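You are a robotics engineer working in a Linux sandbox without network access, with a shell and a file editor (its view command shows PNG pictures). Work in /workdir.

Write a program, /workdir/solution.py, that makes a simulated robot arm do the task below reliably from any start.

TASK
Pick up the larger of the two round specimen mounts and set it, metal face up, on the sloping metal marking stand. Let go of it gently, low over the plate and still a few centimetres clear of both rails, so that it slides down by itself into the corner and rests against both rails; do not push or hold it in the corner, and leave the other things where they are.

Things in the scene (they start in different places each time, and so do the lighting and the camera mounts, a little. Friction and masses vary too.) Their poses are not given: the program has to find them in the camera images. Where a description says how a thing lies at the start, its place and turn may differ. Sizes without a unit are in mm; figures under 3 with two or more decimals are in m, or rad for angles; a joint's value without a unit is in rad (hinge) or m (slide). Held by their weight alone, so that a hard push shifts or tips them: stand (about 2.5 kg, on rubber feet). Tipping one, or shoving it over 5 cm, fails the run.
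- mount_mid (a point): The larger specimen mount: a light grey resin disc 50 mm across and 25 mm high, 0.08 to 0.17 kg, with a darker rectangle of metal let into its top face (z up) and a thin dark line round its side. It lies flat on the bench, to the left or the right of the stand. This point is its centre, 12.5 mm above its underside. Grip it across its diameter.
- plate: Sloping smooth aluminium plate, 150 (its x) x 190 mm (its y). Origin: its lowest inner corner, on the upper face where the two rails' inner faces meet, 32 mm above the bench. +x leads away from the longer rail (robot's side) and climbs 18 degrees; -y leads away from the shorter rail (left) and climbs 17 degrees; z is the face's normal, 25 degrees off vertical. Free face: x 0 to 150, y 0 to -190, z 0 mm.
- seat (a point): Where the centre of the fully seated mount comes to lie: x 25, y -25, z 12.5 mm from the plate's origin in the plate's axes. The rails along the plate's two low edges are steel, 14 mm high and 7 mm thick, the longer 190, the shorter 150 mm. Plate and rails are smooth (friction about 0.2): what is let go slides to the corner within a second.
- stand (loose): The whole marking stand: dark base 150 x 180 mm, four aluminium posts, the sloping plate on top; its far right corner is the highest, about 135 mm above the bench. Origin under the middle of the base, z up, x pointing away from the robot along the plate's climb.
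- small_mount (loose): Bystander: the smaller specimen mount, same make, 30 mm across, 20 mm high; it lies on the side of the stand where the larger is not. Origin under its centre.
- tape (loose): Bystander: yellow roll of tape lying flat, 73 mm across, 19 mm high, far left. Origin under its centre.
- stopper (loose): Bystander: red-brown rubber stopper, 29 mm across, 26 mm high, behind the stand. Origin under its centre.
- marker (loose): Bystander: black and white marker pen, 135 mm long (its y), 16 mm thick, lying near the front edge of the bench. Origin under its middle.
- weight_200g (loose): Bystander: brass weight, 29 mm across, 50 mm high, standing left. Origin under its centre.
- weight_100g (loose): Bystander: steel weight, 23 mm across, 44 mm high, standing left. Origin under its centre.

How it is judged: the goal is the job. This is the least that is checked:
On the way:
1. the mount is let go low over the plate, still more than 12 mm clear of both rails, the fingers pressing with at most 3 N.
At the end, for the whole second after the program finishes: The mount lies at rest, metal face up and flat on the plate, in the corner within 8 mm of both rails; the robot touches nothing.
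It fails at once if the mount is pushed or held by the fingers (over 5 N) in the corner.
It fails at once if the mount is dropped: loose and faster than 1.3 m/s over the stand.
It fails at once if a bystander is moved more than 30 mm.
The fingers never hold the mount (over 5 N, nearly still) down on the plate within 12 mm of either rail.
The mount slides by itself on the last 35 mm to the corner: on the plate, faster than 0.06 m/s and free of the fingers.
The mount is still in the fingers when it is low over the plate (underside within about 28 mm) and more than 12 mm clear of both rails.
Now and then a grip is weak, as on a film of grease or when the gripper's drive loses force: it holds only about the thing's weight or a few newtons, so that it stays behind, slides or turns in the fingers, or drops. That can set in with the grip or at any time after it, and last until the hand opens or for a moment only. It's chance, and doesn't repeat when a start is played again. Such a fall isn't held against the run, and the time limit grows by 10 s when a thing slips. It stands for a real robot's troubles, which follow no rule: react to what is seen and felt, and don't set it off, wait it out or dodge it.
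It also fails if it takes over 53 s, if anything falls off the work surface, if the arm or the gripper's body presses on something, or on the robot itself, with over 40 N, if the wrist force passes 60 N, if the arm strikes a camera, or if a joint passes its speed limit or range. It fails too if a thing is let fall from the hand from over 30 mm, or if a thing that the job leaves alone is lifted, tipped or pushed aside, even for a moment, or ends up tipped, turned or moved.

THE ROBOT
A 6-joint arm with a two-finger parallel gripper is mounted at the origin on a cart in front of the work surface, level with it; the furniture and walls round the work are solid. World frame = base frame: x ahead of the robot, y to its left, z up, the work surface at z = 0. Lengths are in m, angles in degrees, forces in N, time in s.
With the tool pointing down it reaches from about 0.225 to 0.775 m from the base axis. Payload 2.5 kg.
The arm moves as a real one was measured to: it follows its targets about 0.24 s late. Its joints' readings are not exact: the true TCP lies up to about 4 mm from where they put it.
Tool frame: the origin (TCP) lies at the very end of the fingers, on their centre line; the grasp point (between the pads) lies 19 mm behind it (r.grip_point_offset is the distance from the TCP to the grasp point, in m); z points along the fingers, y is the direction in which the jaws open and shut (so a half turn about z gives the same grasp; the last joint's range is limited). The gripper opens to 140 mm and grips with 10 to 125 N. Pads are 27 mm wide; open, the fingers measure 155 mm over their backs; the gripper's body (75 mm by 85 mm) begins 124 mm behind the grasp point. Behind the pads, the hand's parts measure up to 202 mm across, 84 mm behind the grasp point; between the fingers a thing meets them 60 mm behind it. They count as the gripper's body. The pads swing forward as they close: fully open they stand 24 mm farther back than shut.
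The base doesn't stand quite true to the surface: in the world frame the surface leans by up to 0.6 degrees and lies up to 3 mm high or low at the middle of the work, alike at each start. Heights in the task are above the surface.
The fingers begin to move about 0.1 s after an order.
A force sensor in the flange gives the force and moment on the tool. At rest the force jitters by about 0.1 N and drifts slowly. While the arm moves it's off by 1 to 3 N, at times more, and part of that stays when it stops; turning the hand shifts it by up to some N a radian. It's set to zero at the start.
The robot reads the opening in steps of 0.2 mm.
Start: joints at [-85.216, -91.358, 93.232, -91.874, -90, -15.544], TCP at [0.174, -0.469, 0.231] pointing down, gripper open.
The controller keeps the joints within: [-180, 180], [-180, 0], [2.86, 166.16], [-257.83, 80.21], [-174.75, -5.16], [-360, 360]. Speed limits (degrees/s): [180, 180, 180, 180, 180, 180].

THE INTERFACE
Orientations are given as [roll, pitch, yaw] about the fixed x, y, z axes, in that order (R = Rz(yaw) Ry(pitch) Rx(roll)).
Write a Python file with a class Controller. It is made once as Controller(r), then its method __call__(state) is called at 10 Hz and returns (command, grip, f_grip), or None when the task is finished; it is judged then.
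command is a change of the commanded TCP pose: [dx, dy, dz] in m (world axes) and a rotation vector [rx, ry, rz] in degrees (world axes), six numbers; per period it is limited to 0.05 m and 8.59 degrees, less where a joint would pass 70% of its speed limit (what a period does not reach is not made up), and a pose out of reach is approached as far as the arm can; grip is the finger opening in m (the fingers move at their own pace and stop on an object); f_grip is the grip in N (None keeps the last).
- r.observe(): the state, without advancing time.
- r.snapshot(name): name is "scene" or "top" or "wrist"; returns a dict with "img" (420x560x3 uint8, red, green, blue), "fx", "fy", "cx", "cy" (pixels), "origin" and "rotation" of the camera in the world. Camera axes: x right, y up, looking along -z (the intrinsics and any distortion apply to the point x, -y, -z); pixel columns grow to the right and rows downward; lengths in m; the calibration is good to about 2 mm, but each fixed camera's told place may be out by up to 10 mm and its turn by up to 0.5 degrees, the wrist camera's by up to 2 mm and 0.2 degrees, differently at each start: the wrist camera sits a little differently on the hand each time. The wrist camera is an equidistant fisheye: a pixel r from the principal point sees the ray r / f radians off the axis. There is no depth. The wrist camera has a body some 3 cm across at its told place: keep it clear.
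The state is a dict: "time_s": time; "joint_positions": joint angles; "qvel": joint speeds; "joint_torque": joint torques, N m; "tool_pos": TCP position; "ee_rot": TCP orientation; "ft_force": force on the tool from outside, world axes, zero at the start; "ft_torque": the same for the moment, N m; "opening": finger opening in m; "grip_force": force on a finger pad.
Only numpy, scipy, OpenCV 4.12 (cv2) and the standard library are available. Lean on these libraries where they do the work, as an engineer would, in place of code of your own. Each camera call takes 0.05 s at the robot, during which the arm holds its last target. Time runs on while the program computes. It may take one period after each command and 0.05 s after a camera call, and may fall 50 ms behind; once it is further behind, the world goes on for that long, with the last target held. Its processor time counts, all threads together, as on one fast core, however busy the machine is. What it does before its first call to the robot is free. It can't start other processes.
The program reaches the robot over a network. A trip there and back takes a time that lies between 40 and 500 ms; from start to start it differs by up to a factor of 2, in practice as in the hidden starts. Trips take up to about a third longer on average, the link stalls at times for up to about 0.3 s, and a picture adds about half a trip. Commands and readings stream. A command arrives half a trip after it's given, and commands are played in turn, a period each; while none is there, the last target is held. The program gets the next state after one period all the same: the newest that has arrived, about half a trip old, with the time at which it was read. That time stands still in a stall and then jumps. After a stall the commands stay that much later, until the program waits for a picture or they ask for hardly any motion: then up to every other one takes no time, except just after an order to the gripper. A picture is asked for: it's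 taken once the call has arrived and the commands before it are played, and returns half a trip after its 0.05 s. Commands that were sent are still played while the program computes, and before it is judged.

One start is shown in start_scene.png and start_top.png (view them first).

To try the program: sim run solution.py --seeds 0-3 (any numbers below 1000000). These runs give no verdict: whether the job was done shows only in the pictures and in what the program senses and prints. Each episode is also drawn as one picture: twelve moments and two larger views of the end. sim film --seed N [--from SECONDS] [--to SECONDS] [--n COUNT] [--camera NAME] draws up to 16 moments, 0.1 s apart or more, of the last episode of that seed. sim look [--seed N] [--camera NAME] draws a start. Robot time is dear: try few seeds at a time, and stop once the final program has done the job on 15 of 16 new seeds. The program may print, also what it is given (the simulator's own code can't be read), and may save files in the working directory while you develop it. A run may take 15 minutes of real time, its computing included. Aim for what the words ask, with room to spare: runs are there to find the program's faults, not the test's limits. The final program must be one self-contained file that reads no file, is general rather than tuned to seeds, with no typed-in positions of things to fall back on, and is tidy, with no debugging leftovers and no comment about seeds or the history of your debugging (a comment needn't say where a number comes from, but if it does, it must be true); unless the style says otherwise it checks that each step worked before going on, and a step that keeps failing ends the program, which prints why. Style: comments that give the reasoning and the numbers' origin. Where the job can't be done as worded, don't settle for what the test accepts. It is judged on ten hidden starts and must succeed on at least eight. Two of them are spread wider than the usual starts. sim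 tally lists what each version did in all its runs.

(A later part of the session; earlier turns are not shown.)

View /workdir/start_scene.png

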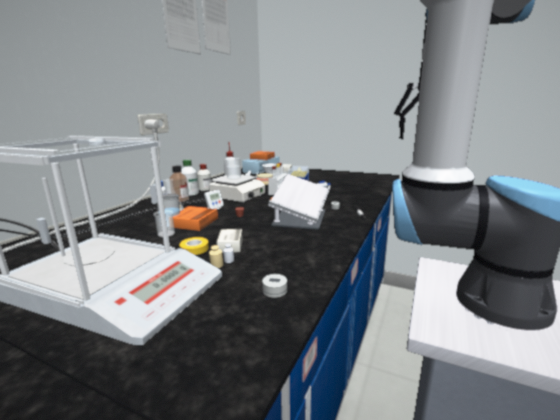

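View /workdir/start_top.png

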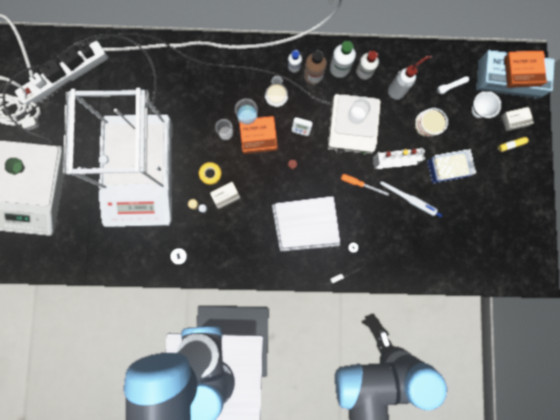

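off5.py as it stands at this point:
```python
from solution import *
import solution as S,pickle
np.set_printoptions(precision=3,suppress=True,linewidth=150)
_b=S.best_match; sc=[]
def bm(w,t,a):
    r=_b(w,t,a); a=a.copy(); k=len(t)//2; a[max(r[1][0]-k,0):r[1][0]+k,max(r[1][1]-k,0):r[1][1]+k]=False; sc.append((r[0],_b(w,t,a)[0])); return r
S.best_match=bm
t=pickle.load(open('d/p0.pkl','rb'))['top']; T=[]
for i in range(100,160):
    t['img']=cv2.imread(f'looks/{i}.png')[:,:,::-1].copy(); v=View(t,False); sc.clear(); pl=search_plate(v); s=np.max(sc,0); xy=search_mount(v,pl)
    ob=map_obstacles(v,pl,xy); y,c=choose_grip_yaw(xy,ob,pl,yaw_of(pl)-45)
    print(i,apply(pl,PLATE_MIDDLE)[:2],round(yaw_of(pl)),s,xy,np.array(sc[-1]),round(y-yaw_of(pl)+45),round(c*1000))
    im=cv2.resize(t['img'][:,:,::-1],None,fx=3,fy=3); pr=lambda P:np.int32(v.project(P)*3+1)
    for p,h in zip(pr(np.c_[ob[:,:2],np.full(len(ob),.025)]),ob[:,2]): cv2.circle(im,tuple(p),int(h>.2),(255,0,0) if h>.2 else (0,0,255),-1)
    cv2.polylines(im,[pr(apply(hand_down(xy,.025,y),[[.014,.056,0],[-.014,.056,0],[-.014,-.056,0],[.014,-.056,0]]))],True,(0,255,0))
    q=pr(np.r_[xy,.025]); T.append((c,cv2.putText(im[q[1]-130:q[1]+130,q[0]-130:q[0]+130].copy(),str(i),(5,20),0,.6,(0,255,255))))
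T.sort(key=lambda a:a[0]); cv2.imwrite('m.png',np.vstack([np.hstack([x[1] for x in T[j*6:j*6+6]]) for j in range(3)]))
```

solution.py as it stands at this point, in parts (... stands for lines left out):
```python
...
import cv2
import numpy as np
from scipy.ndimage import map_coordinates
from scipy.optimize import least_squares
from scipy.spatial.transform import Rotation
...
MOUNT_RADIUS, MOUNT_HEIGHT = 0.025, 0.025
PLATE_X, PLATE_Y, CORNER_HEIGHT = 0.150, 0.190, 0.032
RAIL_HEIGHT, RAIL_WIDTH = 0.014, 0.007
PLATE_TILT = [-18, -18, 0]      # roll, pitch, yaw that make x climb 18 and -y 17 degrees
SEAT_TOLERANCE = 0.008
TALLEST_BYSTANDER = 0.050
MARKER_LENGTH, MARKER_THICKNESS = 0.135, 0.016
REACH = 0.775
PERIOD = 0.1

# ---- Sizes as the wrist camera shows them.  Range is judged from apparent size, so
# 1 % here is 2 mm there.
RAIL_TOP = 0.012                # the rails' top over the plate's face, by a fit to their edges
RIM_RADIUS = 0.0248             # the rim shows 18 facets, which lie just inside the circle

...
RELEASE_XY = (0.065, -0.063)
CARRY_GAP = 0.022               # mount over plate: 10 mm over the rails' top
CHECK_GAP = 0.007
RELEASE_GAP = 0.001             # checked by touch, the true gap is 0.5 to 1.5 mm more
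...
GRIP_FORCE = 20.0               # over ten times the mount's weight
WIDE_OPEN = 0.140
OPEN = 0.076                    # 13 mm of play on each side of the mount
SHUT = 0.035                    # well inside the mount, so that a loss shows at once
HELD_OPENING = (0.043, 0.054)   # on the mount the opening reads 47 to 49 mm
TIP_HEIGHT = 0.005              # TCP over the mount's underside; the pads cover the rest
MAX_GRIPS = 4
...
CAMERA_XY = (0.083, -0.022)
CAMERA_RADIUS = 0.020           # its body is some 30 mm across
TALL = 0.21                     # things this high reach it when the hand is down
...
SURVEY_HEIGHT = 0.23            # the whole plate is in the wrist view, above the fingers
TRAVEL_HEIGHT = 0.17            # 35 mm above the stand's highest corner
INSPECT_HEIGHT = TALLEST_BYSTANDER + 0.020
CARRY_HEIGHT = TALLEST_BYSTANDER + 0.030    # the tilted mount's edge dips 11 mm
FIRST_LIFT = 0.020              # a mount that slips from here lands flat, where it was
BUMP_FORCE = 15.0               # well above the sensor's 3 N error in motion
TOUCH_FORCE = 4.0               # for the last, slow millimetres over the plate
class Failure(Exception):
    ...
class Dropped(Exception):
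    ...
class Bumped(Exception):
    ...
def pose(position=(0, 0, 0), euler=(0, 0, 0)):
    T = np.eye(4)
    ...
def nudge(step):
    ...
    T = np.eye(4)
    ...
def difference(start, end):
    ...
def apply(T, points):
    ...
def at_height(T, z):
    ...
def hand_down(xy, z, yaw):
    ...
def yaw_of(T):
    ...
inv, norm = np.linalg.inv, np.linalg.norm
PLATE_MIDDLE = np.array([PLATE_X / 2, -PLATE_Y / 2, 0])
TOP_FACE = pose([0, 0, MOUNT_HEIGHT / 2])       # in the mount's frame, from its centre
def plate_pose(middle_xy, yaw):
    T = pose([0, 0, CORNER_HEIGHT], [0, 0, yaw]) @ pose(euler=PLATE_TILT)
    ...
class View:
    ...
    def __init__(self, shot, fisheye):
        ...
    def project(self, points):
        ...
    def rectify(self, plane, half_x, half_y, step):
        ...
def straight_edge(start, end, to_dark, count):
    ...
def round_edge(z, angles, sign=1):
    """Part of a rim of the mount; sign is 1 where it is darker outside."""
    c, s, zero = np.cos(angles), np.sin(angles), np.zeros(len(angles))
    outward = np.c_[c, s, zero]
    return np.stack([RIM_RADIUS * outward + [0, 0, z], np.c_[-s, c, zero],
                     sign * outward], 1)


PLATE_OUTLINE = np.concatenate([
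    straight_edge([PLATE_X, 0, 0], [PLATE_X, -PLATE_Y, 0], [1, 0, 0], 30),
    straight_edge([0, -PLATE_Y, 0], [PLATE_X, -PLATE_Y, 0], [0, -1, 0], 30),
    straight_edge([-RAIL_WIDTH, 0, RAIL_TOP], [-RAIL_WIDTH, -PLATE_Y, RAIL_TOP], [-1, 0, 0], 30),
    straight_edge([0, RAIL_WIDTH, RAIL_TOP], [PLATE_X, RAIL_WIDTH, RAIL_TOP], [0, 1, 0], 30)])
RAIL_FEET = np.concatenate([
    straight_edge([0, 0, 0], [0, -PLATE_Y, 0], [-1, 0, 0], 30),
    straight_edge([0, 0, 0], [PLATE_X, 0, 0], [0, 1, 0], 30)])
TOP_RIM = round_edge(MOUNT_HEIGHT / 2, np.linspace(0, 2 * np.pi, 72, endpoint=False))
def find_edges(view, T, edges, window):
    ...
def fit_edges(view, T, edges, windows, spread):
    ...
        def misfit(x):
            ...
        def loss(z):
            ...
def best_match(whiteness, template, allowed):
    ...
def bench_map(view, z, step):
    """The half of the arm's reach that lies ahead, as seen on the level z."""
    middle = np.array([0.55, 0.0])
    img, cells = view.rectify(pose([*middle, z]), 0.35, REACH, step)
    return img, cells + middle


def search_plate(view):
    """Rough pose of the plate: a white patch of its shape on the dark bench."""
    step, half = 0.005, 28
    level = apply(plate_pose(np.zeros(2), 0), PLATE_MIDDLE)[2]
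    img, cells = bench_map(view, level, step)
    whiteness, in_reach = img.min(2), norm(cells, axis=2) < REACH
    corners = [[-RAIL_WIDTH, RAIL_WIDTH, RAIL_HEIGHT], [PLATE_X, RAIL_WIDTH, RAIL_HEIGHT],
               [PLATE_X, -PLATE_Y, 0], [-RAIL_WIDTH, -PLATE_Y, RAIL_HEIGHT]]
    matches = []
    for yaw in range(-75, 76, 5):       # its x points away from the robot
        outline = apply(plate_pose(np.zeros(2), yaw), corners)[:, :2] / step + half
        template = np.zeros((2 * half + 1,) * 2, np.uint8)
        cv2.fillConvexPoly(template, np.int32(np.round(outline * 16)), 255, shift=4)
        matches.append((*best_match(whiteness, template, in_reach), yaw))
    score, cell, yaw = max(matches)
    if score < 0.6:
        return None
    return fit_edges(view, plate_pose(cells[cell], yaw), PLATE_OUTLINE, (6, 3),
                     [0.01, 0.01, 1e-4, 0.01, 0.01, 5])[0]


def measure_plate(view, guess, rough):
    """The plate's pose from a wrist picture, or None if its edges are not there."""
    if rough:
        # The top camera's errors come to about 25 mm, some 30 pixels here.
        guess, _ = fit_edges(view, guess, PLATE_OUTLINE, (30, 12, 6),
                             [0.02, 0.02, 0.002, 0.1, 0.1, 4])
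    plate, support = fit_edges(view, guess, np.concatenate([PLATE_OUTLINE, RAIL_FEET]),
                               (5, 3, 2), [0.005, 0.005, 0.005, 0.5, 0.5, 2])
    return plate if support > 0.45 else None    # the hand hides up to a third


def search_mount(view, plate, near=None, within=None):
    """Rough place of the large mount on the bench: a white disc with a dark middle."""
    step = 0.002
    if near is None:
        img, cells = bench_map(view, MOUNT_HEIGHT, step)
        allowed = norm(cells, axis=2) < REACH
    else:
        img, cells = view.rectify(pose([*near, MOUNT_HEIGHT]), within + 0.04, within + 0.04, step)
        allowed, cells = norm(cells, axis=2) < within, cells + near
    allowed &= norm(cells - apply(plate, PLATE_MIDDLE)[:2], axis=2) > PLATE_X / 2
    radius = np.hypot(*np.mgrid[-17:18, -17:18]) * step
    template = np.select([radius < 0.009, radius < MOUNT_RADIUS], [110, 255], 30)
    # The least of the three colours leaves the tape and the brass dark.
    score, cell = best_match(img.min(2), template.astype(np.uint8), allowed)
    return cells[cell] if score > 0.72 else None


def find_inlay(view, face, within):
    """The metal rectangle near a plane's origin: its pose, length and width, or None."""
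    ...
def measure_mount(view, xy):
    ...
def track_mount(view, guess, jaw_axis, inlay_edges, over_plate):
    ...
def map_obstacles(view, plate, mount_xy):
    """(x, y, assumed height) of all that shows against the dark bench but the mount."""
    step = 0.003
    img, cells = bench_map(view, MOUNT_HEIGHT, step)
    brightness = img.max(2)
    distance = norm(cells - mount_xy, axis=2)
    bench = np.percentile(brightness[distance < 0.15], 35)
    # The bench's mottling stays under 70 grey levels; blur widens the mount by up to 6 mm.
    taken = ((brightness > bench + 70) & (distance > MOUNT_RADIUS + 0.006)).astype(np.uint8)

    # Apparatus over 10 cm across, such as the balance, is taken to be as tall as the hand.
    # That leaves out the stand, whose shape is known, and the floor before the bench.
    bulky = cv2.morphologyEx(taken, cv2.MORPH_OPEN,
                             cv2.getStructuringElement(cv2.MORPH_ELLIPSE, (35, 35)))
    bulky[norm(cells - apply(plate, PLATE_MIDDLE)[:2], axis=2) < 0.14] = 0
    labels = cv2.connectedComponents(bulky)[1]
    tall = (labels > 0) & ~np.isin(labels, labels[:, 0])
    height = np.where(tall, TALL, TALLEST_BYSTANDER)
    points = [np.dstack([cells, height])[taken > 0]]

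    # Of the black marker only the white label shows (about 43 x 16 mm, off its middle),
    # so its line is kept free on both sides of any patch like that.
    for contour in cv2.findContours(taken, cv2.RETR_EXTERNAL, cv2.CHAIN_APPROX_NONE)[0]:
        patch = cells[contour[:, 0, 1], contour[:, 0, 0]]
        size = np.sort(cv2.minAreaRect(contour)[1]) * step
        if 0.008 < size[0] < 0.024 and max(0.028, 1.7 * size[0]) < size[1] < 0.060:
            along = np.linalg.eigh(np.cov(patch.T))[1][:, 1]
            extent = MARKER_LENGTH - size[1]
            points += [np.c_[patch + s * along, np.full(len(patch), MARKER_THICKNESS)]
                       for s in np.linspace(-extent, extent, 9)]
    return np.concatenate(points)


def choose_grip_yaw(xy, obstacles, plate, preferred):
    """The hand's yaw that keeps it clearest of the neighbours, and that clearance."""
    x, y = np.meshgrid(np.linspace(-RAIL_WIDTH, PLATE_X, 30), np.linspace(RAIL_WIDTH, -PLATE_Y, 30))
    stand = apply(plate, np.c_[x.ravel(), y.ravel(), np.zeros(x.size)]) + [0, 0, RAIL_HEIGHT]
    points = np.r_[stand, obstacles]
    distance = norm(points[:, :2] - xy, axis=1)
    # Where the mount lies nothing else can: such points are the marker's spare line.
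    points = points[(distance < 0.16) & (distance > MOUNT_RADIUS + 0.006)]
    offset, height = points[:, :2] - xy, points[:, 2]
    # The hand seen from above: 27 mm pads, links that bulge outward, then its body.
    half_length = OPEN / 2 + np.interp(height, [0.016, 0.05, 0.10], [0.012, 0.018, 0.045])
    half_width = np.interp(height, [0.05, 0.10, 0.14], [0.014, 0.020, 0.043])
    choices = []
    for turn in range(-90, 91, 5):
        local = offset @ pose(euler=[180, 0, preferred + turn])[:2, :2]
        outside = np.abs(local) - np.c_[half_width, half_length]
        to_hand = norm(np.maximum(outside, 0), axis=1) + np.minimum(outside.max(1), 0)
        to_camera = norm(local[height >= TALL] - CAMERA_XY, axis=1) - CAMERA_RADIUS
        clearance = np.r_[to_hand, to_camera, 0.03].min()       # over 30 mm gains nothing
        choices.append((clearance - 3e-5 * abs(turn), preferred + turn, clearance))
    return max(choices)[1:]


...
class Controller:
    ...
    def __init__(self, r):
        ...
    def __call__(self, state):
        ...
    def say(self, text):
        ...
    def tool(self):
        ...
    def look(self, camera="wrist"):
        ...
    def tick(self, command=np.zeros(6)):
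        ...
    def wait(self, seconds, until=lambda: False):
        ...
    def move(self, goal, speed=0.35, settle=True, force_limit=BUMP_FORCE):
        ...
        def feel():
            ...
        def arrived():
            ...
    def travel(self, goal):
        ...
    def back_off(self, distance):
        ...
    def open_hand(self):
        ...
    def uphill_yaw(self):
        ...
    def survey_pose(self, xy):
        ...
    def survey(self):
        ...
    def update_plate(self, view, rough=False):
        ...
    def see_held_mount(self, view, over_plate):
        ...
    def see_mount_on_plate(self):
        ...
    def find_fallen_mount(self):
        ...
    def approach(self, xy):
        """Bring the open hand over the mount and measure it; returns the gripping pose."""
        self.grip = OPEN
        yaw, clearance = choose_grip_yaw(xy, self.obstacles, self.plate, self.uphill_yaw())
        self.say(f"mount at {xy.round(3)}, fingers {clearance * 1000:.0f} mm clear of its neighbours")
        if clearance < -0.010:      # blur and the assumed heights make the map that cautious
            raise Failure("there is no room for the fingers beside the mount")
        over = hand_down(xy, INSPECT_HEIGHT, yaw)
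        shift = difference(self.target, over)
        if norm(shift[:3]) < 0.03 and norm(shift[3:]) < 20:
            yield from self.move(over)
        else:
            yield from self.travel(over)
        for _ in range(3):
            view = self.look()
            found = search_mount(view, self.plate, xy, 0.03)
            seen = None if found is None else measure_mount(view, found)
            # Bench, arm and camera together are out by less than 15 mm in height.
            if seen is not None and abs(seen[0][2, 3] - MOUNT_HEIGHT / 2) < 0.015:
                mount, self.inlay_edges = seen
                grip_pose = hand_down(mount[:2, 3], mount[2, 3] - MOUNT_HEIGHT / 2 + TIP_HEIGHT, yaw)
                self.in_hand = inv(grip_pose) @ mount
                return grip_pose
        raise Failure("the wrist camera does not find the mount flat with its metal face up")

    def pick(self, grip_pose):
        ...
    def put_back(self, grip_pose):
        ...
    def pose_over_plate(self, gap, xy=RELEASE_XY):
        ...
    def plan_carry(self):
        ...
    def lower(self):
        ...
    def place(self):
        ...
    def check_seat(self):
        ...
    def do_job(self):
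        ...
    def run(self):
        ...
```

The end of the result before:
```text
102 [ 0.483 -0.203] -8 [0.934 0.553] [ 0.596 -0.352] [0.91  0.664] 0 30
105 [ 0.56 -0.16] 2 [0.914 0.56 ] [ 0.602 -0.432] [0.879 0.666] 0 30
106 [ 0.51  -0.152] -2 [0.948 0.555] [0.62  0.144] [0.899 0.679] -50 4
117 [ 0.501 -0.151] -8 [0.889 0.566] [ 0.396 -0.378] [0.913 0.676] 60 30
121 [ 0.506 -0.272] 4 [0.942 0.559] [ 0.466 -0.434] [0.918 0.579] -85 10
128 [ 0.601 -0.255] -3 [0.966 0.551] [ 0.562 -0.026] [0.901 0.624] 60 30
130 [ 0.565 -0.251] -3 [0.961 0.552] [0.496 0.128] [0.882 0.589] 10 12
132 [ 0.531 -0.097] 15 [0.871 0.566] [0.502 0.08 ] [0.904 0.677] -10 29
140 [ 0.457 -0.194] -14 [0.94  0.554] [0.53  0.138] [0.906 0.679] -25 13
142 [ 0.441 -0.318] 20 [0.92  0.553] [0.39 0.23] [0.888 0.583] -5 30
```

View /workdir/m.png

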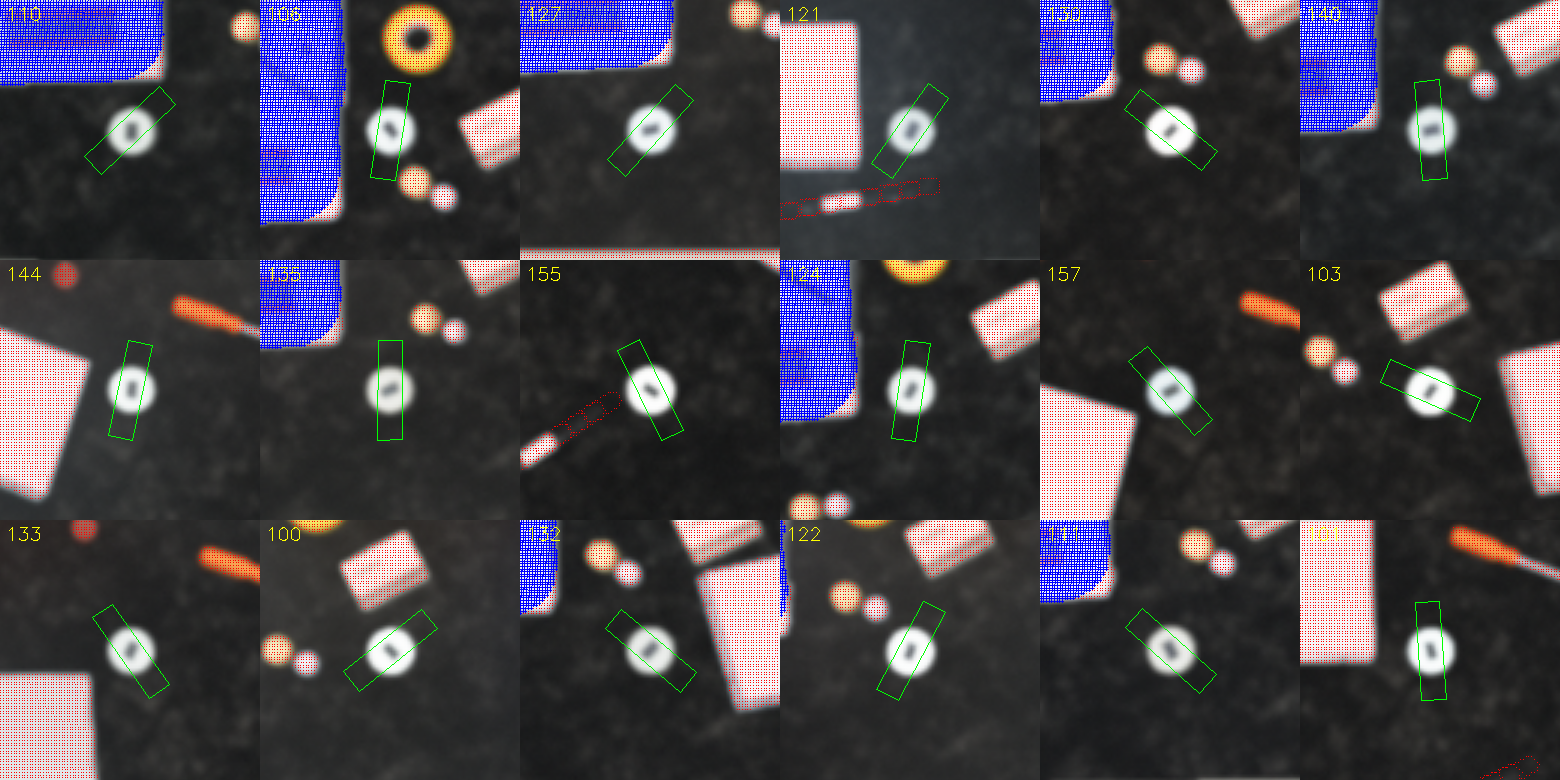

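```bash
cd /workdir; python3 - <<'E'
s=open('solution.py').read()
a=s.index("    offset, height = points[:, :2] - xy, points[:, 2]"); b=s.index("    return max(choices)[1:]")
s=s[:a]+'''    offset, tall = points[:, :2] - xy, points[:, 2] >= TALL

    def to_hand(local, height):
        # The hand seen from above: 27 mm pads, links that bulge outward, then its body.
        half_width = np.interp(height, [0.05, 0.10, 0.14], [0.014, 0.020, 0.043])
        half_length = OPEN / 2 + np.interp(height, [0.016, 0.05, 0.10], [0.012, 0.018, 0.045])
        outside = np.abs(local) - np.c_[half_width, half_length]
        return norm(np.maximum(outside, 0), axis=1) + np.minimum(outside.max(1), 0)

    choices = []
    for turn in range(-120, 121, 5):
        local = offset @ pose(euler=[180, 0, preferred + turn])[:2, :2]
        # More than 30 mm gains nothing.  What is only guessed to be tall counts for less.
        sure = to_hand(local, np.where(tall, TALLEST_BYSTANDER, points[:, 2])).min(initial=0.03)
        guessed = np.r_[to_hand(local[tall], TALL),
                        norm(local[tall] - CAMERA_XY, axis=1) - CAMERA_RADIUS].min(initial=0.03)
        choices.append((sure + 0.4 * guessed - 3e-5 * abs(turn), preferred + turn, sure))
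'''+s[b:]
s=s.replace("if clearance < -0.010:      # blur and the assumed heights make the map that cautious","if clearance < -0.008:      # blur and the assumed heights make the map that cautious")
s=s.replace("is taken to be as tall as the hand.","may be as tall as the hand.")
open('solution.py','w').write(s)
E
python3 off5.py | cut -c1-100 | grep -E "^(106|110|127|121|130|140|144)"
cat solution.py devtail.py > dev.py; sim run dev.py --seeds 106;  sim run dev.py --seeds 121; sim run dev.py --seeds 142
```

```text
106 [ 0.51  -0.152] -2 [0.948 0.555] [0.62  0.144] [0.899 0.679] -60 13
110 [ 0.486 -0.25 ] -1 [0.959 0.558] [0.462 0.214] [0.912 0.608] -120 30
121 [ 0.506 -0.272] 4 [0.942 0.559] [ 0.466 -0.434] [0.918 0.579] -85 10
127 [ 0.598 -0.245] 19 [0.959 0.556] [0.46  0.186] [0.908 0.632] -120 30
130 [ 0.565 -0.251] -3 [0.961 0.552] [0.496 0.128] [0.882 0.589] -115 30
140 [ 0.457 -0.194] -14 [0.94  0.554] [0.53  0.138] [0.906 0.679] -10 26
144 [ 0.593 -0.171] -18 [0.952 0.555] [ 0.61  -0.334] [0.909 0.59 ] -40 16
seed 106: ran (25.07 s, 0.17 s of it while the program computed)
  peaks (forces smoothed over 0.04 s; joint_speed as a share of its limit): {'wrist_N': 3.43, 'joint_speed': 0.55}
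  printed:
      4.0 s  stand at [ 0.505 -0.188], turned -2 degrees   [0.82, 0.9, 0.99]
      4.0 s  mount at [0.612 0.109], fingers 15 mm clear of its neighbours   []
          grip at [ 0.6131  0.1088 -0.0015] -108
          moved [-0.0002  0.0007 -0.0002  0.5124  0.0076  0.2332] in_hand [-0.0002  0.0007 -0.0077] 0.048792 20.1
          moved [-0.0003  0.0001  0.0003 -0.0962 -0.5211  0.0176] in_hand [-0.0006  0.0007 -0.0075] 0.048792 20.1
     16.9 s  mount 24.1 mm over the plate, 0.3 degrees off parallel   [1.0, 1.0, 0.76, 1.0]
          moved [ 0.      0.     -0.0001 -0.0127  0.0404 -0.0433] in_hand [-0.0005  0.0007 -0.0076] 0.048792 20.1
     18.7 s  mount 7.0 mm over the plate, 0.1 degrees off parallel   [0.72, 1.0]
     20.7 s  let go   []
     23.6 s  done: the mount is seated, [0.2 0.6] mm from the rails   [0.82]
    /workdir/d/r_36362.pkl
seed 106 drawn, picture: /workdir/pics/film_11_106.png
1 run
seed 121: stopped at 14.70 s: the force at the wrist passed 60 N (14.7 s, 0.12 s of it while the program computed)
  peaks (forces smoothed over 0.04 s; joint_speed as a share of its limit): {'wrist_N': 60.36, 'joint_speed': 0.51}
  printed:
      3.0 s  stand at [ 0.496 -0.315], turned 4 degrees   [0.88, 0.78, 0.67]
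      3.0 s  mount at [ 0.454 -0.483], fingers 12 mm clear of its neighbours   []
          grip at [ 0.454  -0.4782 -0.0009] 51
          moved [-0.0002  0.0017 -0.0003 -0.149   0.1274 -0.6028] in_hand [-0.0002  0.0017 -0.0078] 0.048792 20.5
     14.5 s  the hand has met something; backing off   [1.0, 1.0]
seed 121 drawn, picture: /workdir/pics/film_12_121.png
1 run
seed 142: ran (24.1 s, 0.17 s of it while the program computed)
  peaks (forces smoothed over 0.04 s; joint_speed as a share of its limit): {'wrist_N': 5.52, 'joint_speed': 0.31}
  printed:
      2.6 s  stand at [ 0.437 -0.354], turned 21 degrees   [0.67, 0.97, 0.99]
      2.6 s  mount at [0.378 0.192], fingers 30 mm clear of its neighbours   []
          grip at [ 0.3809  0.1895 -0.0026] -26
          moved [ 0.      0.001   0.0004  0.0294 -0.1304 -0.1576] in_hand [ 0.      0.001  -0.0071] 0.048792 20.0
          moved [-0.     -0.     -0.001  -0.5354 -1.2708 -0.0271] in_hand [-0.      0.001  -0.0081] 0.048792 20.0
     16.2 s  mount 25.8 mm over the plate, 1.3 degrees off parallel   [1.0, 1.0, 0.78, 1.0]
          moved [ 0.     -0.     -0.0001  0.0473  0.0891 -0.0347] in_hand [ 0.      0.001  -0.0082] 0.048792 20.0
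     17.9 s  mount 7.0 mm over the plate, 0.1 degrees off parallel   [0.73, 1.0]
     19.9 s  let go   []
     22.7 s  done: the mount is seated, [0.  0.5] mm from the rails   [0.83]
    /workdir/d/r_38448.pkl
seed 142 drawn, picture: /workdir/pics/film_13_142.png
1 run
```

```bash
cd /workdir; sim film --seed 121 --from 2.6 --to 14.7 --n 12 --camera wrist; cat > probe.py <<'E'
exec_=0
E
cat solution.py devtail.py > dev.py; cat >> dev.py <<'E'
class Sv(Dev):
    def do_job(s):
        yield from s.survey(); print(s.plate)
Controller=Sv
E
cp pics/part_121_0.png f121.png 2>/dev/null; ls pics | tail -5; sim run dev.py --seeds 121
```

View /workdir/pics/film_12_121.png

```text
picture: /workdir/pics/part_1_121.png
look_7.png
look_8.png
look_9.png
part_0_0.png
part_1_121.png
seed 121: ran (4.4 s, 0.12 s of it while the program computed)
  peaks (forces smoothed over 0.04 s; joint_speed as a share of its limit): {'wrist_N': 0.87, 'joint_speed': 0.22}
  printed:
      3.0 s  stand at [ 0.496 -0.315], turned 4 degrees   [0.88, 0.78, 0.67]
    [[ 0.9422  0.0307 -0.3337  0.4281]
     [ 0.0649  0.9602  0.2716 -0.2285]
     [ 0.3288 -0.2775  0.9027  0.0044]
     [ 0.      0.      0.      1.    ]]
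    /workdir/d/r_35912.pkl
seed 121 drawn, picture: /workdir/pics/film_14_121.png
1 run
```

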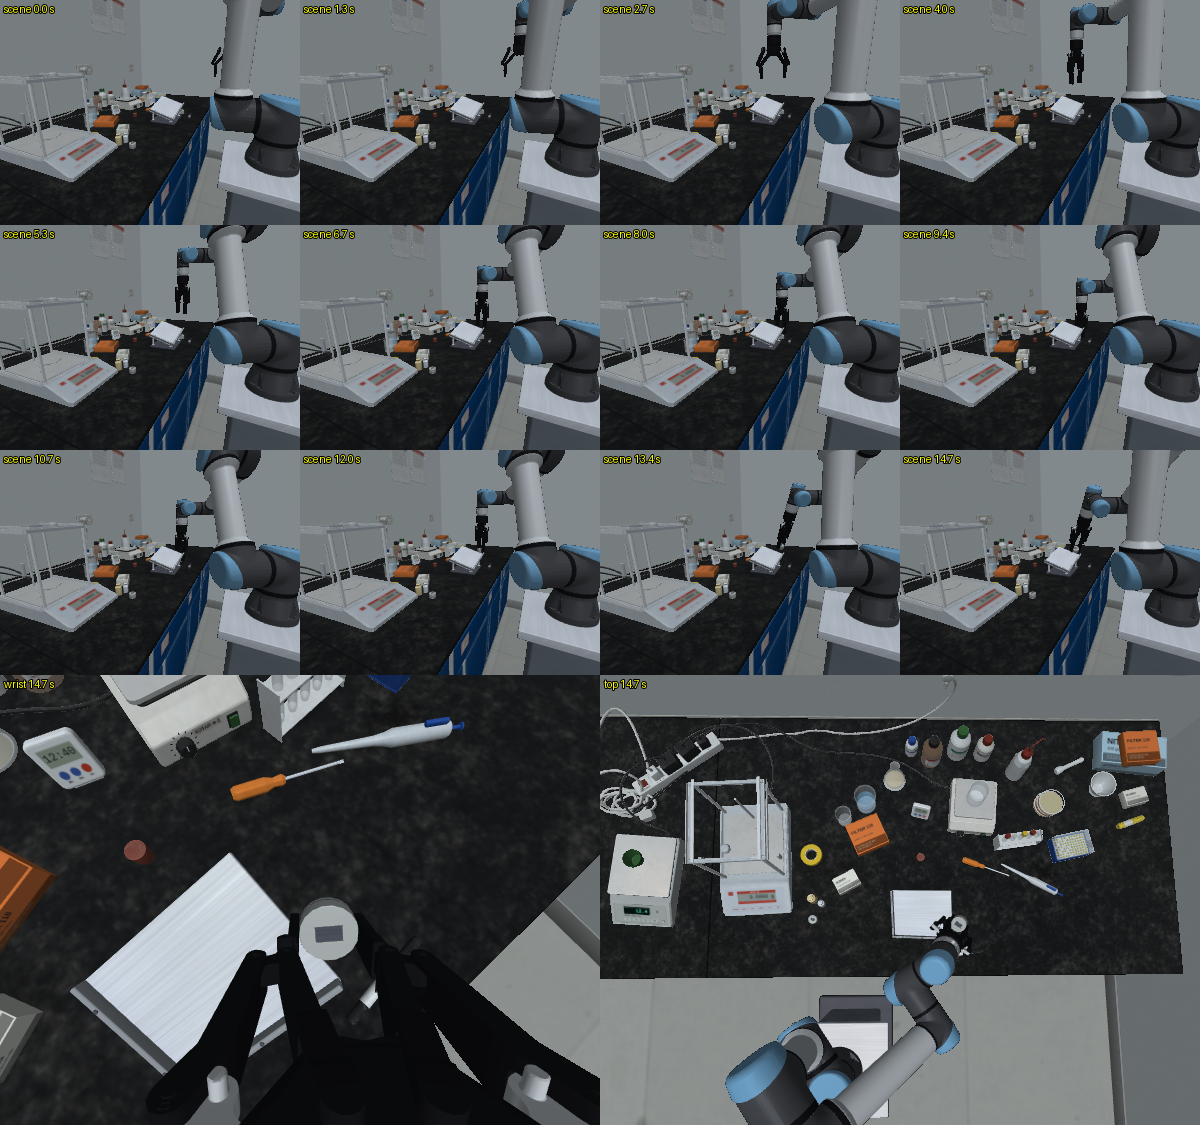

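```bash
cd /workdir; python3 - <<'E'
s=open('solution.py').read()
a=s.index("PLATE_OUTLINE = np"); b=s.index("TOP_RIM =")
s=s[:a]+'''FREE_EDGES = np.concatenate([
    straight_edge([PLATE_X, 0, 0], [PLATE_X, -PLATE_Y, 0], [1, 0, 0], 30),
    straight_edge([0, -PLATE_Y, 0], [PLATE_X, -PLATE_Y, 0], [0, -1, 0], 30)])
RAIL_FEET = np.concatenate([
    straight_edge([0, 0, 0], [0, -PLATE_Y, 0], [-1, 0, 0], 30),
    straight_edge([0, 0, 0], [PLATE_X, 0, 0], [0, 1, 0], 30)])
RAIL_BACKS = np.concatenate([
    straight_edge([-RAIL_WIDTH, 0, RAIL_TOP], [-RAIL_WIDTH, -PLATE_Y, RAIL_TOP], [-1, 0, 0], 30),
    straight_edge([0, RAIL_WIDTH, RAIL_TOP], [PLATE_X, RAIL_WIDTH, RAIL_TOP], [0, 1, 0], 30)])
'''+s[b:]
s=s.replace("fit_edges(view, plate_pose(cells[cell], yaw), PLATE_OUTLINE, (6, 3),","fit_edges(view, plate_pose(cells[cell], yaw), np.r_[FREE_EDGES, RAIL_BACKS], (6, 3),")
a=s.index("def measure_plate"); b=s.index("def search_mount")
s=s[:a]+'''def measure_plate(view, guess, rough):
    """The plate's pose from a wrist picture, or None if its edges are not there."""
    guesses = [guess]
    if rough:
        # The top camera's errors come to about 25 mm, some 30 pixels here.  Whether a
        # rail's foot or its back is the stronger edge depends on the light, so both are
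        # tried, at a fixed height; the two free edges then set the place.
        guesses = []
        for rails in (RAIL_FEET, RAIL_BACKS):
            start, _ = fit_edges(view, guess, np.r_[FREE_EDGES, rails], (30, 12),
                                 [0.02, 0.02, 1e-5, 0.01, 0.01, 4])
            guesses.append(fit_edges(view, start, FREE_EDGES, (12, 4),
                                     [0.02, 0.02, 1e-5, 0.01, 0.01, 4])[0])
    best, best_support = None, 0.4      # the hand hides up to a third of the edges
    for start in guesses:
        start = pose(level_shift(start, guess)) @ start
        plate, support = fit_edges(view, start, np.r_[FREE_EDGES, RAIL_FEET, RAIL_BACKS],
                                   (4, 3, 2), [0.005, 0.005, 0.005, 0.5, 0.5, 2])
        # Mistaking a rail's foot for its back would put the plate over 25 mm too low.
        if support > best_support and abs(plate[2, 3] - CORNER_HEIGHT) < HEIGHT_TOLERANCE:
            best, best_support = plate, support
    return best


'''+s[b:]
# sliding in the plate's own plane changes the height, so the rough fit works in the stand's level frame
s=s.replace('''        guesses = []
        for rails in (RAIL_FEET, RAIL_BACKS):
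            start, _ = fit_edges(view, guess, np.r_[FREE_EDGES, rails], (30, 12),
                                 [0.02, 0.02, 1e-5, 0.01, 0.01, 4])
            guesses.append(fit_edges(view, start, FREE_EDGES, (12, 4),
                                     [0.02, 0.02, 1e-5, 0.01, 0.01, 4])[0])
''','''        guesses = [fit_on_bench(view, fit_on_bench(view, guess, np.r_[FREE_EDGES, rails], (30, 12)),
                                FREE_EDGES, (12, 4)) for rails in (RAIL_FEET, RAIL_BACKS)]
''').replace("        start = pose(level_shift(start, guess)) @ start\n","")
s=s.replace('''    return fit_edges(view, plate_pose(cells[cell], yaw), np.r_[FREE_EDGES, RAIL_BACKS], (6, 3),
                     [0.01, 0.01, 1e-4, 0.01, 0.01, 5])[0]''','''    return fit_on_bench(view, plate_pose(cells[cell], yaw), np.r_[FREE_EDGES, RAIL_BACKS], (6, 3))''')
s=s.replace('''def search_plate(view):''','''def fit_on_bench(view, plate, edges, windows):
    """Refine the plate's pose by only sliding and turning the stand on the bench."""
    tilt = pose(euler=PLATE_TILT)
    level, _ = fit_edges(view, plate @ inv(tilt), apply(tilt, edges), windows,
                         [0.02, 0.02, 1e-5, 0.001, 0.001, 4])
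    return level @ tilt


def search_plate(view):''')
s=s.replace('''            # Bench, arm and camera together are out by less than 15 mm in height.
            if seen is not None and abs(seen[0][2, 3] - MOUNT_HEIGHT / 2) < 0.015:''','''            if seen is not None and abs(seen[0][2, 3] - MOUNT_HEIGHT / 2) < HEIGHT_TOLERANCE:''')
s=s.replace('''REACH = 0.775
''','''HEIGHT_TOLERANCE = 0.012        # the errors of bench (3 + 3 mm), arm (4) and camera (2)
REACH = 0.775
''')
open('solution.py','w').write(s)
E
cat > off6.py <<'E'
from solution import *
import solution as S,pickle,glob
np.set_printoptions(precision=1,suppress=True,linewidth=200)
_f=S.fit_edges; sup=[]
def fe(*a):
    r=_f(*a); sup.append(round(float(r[1]),2)); return r
S.fit_edges=fe; ims=[]; rng=np.random.default_rng(0)
for f in sorted(glob.glob('d/r_*.pkl')):
    shots,_=pickle.load(open(f,'rb')); V=[View(s[1],s[0]=='wrist') for s in shots[:2]]
    p0=search_plate(V[0]); sup.clear(); p=measure_plate(V[1],p0,True); s=list(sup)
    e=[]
    for i in range(20):
        q=measure_plate(V[1],pose([*rng.uniform(-.022,.022,2),0])@plate_pose(apply(p,PLATE_MIDDLE)[:2],yaw_of(p)+rng.uniform(-3,3)),True); e.append(np.nan if q is None else norm(q[:3,3]-p[:3,3]))
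    print(f,p[:3,3]*1000,(p[:3,3]-p0[:3,3])*1000,Rotation.from_matrix(p[:3,:3]).as_euler('xyz',degrees=True),s,'worst %.1f'%(np.nanmax(e)*1000),np.isnan(e).sum())
    ims.append(V[1].img[:280,120:480,::-1])
ims+=[ims[0]*0]*(-len(ims)%4); cv2.imwrite('m.png',np.vstack([np.hstack(ims[i:i+4]) for i in range(0,len(ims),4)]))
E
python3 off6.py
```

View /workdir/m.png

```text
d/r_35912.pkl [ 423.7 -222.9   31.7] [ 3.8  6.1 -0.3] [-18.2 -17.8   3.9] [0.88, 1.0, 0.61, 1.0, 1.0, 1.0] worst 0.0 0
d/r_36362.pkl [445.2 -96.   31.5] [-1.6  6.9 -0.5] [-18.3 -17.9  -1.5] [0.48, 1.0, 0.96, 1.0, 0.99, 0.99] worst 0.0 0
d/r_37297.pkl [ 504.6 -150.3   30.8] [-2.1 -1.8 -1.2] [-18.3 -17.7  -9.8] [0.21, 1.0, 0.96, 1.0, 0.99, 0.99] worst 0.0 0
d/r_37909.pkl [ 460.3 -139.8   32.9] [-1.5  2.9  0.9] [-18.3 -17.7  -5.6] [0.37, 1.0, 0.97, 1.0, 0.99, 0.99] worst 0.0 0
d/r_38448.pkl [ 345.7 -292.1   31.2] [ 0.  -5.  -0.8] [-18.2 -17.8  21.3] [0.18, 1.0, 0.95, 1.0, 0.99, 0.99] worst 0.0 0
d/r_38534.pkl [ 552.3 -110.4   31.1] [-9.8 -1.1 -0.9] [-18.4 -17.6 -18.6] [0.36, 1.0, 0.96, 1.0, 0.99, 0.99] worst 0.0 0
d/r_39585.pkl [ 454.5 -159.7   31.3] [  3.5 -10.8  -0.7] [-18.4 -17.7  20.8] [0.13, 1.0, 0.97, 1.0, 0.99, 0.99] worst 0.0 0
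d/r_39860.pkl [429.4 -69.7  29.1] [ 2.8 -6.  -2.9] [-18.2 -17.7 -19. ] [0.38, 1.0, 0.6, 1.0, 0.99, 0.99] worst 0.0 0
d/r_40018.pkl [ 392.1 -145.4   31.9] [-2.6  9.2 -0.1] [-18.2 -17.8   3.9] [0.41, 1.0, 0.96, 1.0, 0.99, 0.99] worst 0.0 0
d/r_40096.pkl [ 515.6 -192.1   32.3] [-6.9  1.7  0.3] [-18.2 -17.7 -22. ] [0.49, 1.0, 0.96, 1.0, 0.99, 0.99] worst 0.0 0
```

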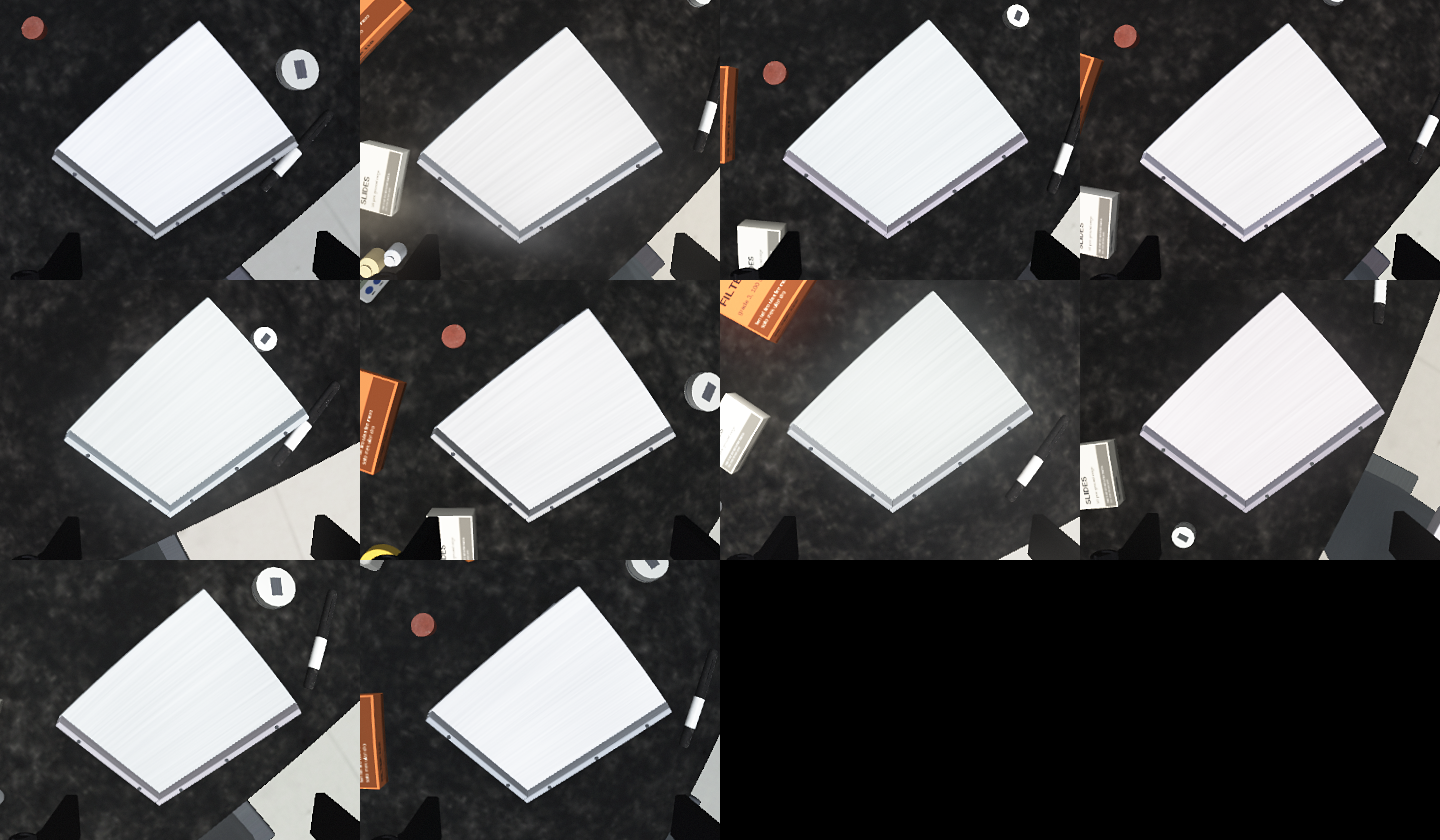

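```bash
cd /workdir; sed -i 's/HEIGHT_TOLERANCE = 0.012        # the errors of bench (3 + 3 mm), arm (4) and camera (2)/HEIGHT_TOLERANCE = 0.015        # errors: bench 3 + 3 mm, arm 4, camera 2, and the fit/' solution.py
cat solution.py devtail.py > dev.py; sim run dev.py --seeds 121
mk(){ cat solution.py devtail.py > dev.py; cat >> dev.py <<E
class Drop(Dev):
    n=0
    def __call__(s,st):
        c=super().__call__(st)
        p=s.target[:3,3]
        if c is not None and (0<s.n<3 or (s.n==0 and s.holding and ($1))):
            s.n+=1; print('inject',p); return c[0],0.054,c[2]
        return c
Controller=Drop
E
sim run dev.py --seeds $2; }
mk "p[2]>0.14" 144; mk "p[2]>0.07 and p[1]<0.0" 130;  mk "p[2]>0.1 and apply(inv(s.plate),p)[1]>-0.15" 108
```

```text
seed 121: ran (33.22 s, 0.23 s of it while the program computed)
  peaks (forces smoothed over 0.04 s; joint_speed as a share of its limit): {'wrist_N': 4.55, 'joint_speed': 0.45}
  printed:
      3.0 s  stand at [ 0.492 -0.309], turned 4 degrees   [0.85, 0.82, 1.0, 0.69, 1.0, 1.0, 1.0]
      3.0 s  mount at [ 0.451 -0.477], fingers 12 mm clear of its neighbours   []
          grip at [ 0.4507 -0.4768  0.0004] -128
          moved [-0.0003  0.0017  0.0041  0.3658 -0.4781 -0.2682] in_hand [-0.0003  0.0017 -0.0034] 0.048336000000000004 24.4
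     13.0 s  the mount has slipped in the fingers   [1.0, 0.98]
     15.5 s  mount at [ 0.451 -0.477], fingers 12 mm clear of its neighbours   []
          grip at [ 0.4489 -0.4751  0.0002] -128
          moved [-0.0001  0.0017 -0.0001  0.4553 -0.6123  0.5582] in_hand [-0.0001  0.0017 -0.0076] 0.048792 20.1
          moved [-0.0003  0.0001 -0.     -0.2868 -0.6778  0.4357] in_hand [-0.0004  0.0019 -0.0077] 0.048792 20.1
     26.0 s  mount 23.8 mm over the plate, 0.6 degrees off parallel   [1.0, 0.98, 0.75, 1.0]
          moved [-0.0001 -0.0001 -0.0001  0.0304 -0.0226  0.0357] in_hand [-0.0004  0.0018 -0.0078] 0.048792 20.1
     27.6 s  mount 6.9 mm over the plate, 0.1 degrees off parallel   [0.71, 1.0]
     29.2 s  let go   []
     31.8 s  done: the mount is seated, [0.1 0.5] mm from the rails   [0.81]
    /workdir/d/r_35912.pkl
seed 121 drawn, picture: /workdir/pics/film_15_121.png
1 run
seed 144: ran (21.34 s, 0.17 s of it while the program computed)
  peaks (forces smoothed over 0.04 s; joint_speed as a share of its limit): {'wrist_N': 3.43, 'joint_speed': 0.27}
  printed:
      3.7 s  stand at [ 0.58  -0.199], turned -19 degrees   [0.88, 0.5, 1.0, 0.62, 1.0, 0.99, 0.99]
      3.7 s  mount at [ 0.597 -0.365], fingers 18 mm clear of its neighbours   []
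          grip at [ 0.5955 -0.3655 -0.0022] -101
          moved [-0.0001  0.0001 -0.0005  0.0302 -0.039  -0.0977] in_hand [-0.0001  0.0001 -0.008 ] 0.048792 20.1
    inject [ 0.5955 -0.3655  0.1584]
    inject [ 0.5955 -0.3655  0.1723]
    inject [ 0.5955 -0.3655  0.1771]
     12.5 s  the mount has slipped out of the fingers   [1.0, 0.99]
     20.0 s  stopped: the fallen mount is nowhere to be seen with its metal face up   [0.99]
    /workdir/d/r_39513.pkl
seed 144 drawn, picture: /workdir/pics/film_16_144.png
1 run
seed 130: ran (40.28 s, 0.24 s of it while the program computed)
  peaks (forces smoothed over 0.04 s; joint_speed as a share of its limit): {'wrist_N': 4.47, 'joint_speed': 0.61}
  printed:
      3.4 s  stand at [ 0.528 -0.286], turned -4 degrees   [0.74, 0.17, 1.0, 0.97, 1.0, 0.97, 0.97]
      3.4 s  mount at [0.466 0.098], fingers 29 mm clear of its neighbours   []
          grip at [ 0.4696  0.0993 -0.0012] -162
          moved [-0.0006  0.0022  0.0005  0.0796 -0.3513 -0.4598] in_hand [-0.0006  0.0022 -0.007 ] 0.048792 20.0
    inject [ 0.486  -0.0167  0.08  ]
    inject [ 0.4886 -0.0348  0.08  ]
    inject [ 0.4911 -0.0525  0.08  ]
     16.3 s  the mount has slipped out of the fingers   [1.0, 0.99]
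     20.7 s  mount at [ 0.47  -0.008], fingers 30 mm clear of its neighbours   []
          grip at [ 0.4694 -0.0064 -0.0009] -52
          moved [-0.0003  0.0023  0.0011  0.2672 -0.1561  0.0211] in_hand [-0.0003  0.0023 -0.0064] 0.048792 19.9
          moved [-0.0002 -0.     -0.0008 -0.1459 -1.8112 -0.022 ] in_hand [-0.0005  0.0023 -0.0072] 0.048792 19.9
     32.4 s  mount 25.5 mm over the plate, 1.6 degrees off parallel   [1.0, 1.0, 0.74, 0.99]
          moved [ 0.      0.     -0.     -0.0412  0.0205  0.012 ] in_hand [-0.0005  0.0023 -0.0073] 0.048792 19.9
     34.1 s  mount 7.0 mm over the plate, 0.0 degrees off parallel   [0.72, 0.99]
     36.0 s  let go   []
     38.8 s  done: the mount is seated, [0.1 0.5] mm from the rails   [0.81]
    /workdir/d/r_38851.pkl
seed 130 drawn, picture: /workdir/pics/film_17_130.png
1 run
seed 108: ran (20.54 s, 0.12 s of it while the program computed)
  peaks (forces smoothed over 0.04 s; joint_speed as a share of its limit): {'wrist_N': 2.8, 'joint_speed': 0.43}
  printed:
      3.4 s  stand at [ 0.488 -0.24 ], turned -7 degrees   [0.66, 0.48, 1.0, 0.83, 1.0, 0.99, 0.99]
      3.4 s  mount at [ 0.476 -0.473], fingers 30 mm clear of its neighbours   []
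          grip at [ 0.4752 -0.4734 -0.0009] -54
          moved [ 0.0002  0.0002  0.     -0.1541  0.1933 -0.0786] in_hand [ 0.0002  0.0002 -0.0075] 0.048792 20.1
    inject [ 0.4776 -0.2717  0.1201]
    inject [ 0.4778 -0.2549  0.1137]
    inject [ 0.478  -0.2395  0.1078]
     14.8 s  the mount has slipped out of the fingers   [1.0, 1.0]
     18.7 s  it fell on the plate, so it was not let go as planned   [0.93]
     19.1 s  done: the mount is seated, [0.2 0.9] mm from the rails   [0.93]
    /workdir/d/r_37890.pkl
seed 108 drawn, picture: /workdir/pics/film_18_108.png
1 run
```

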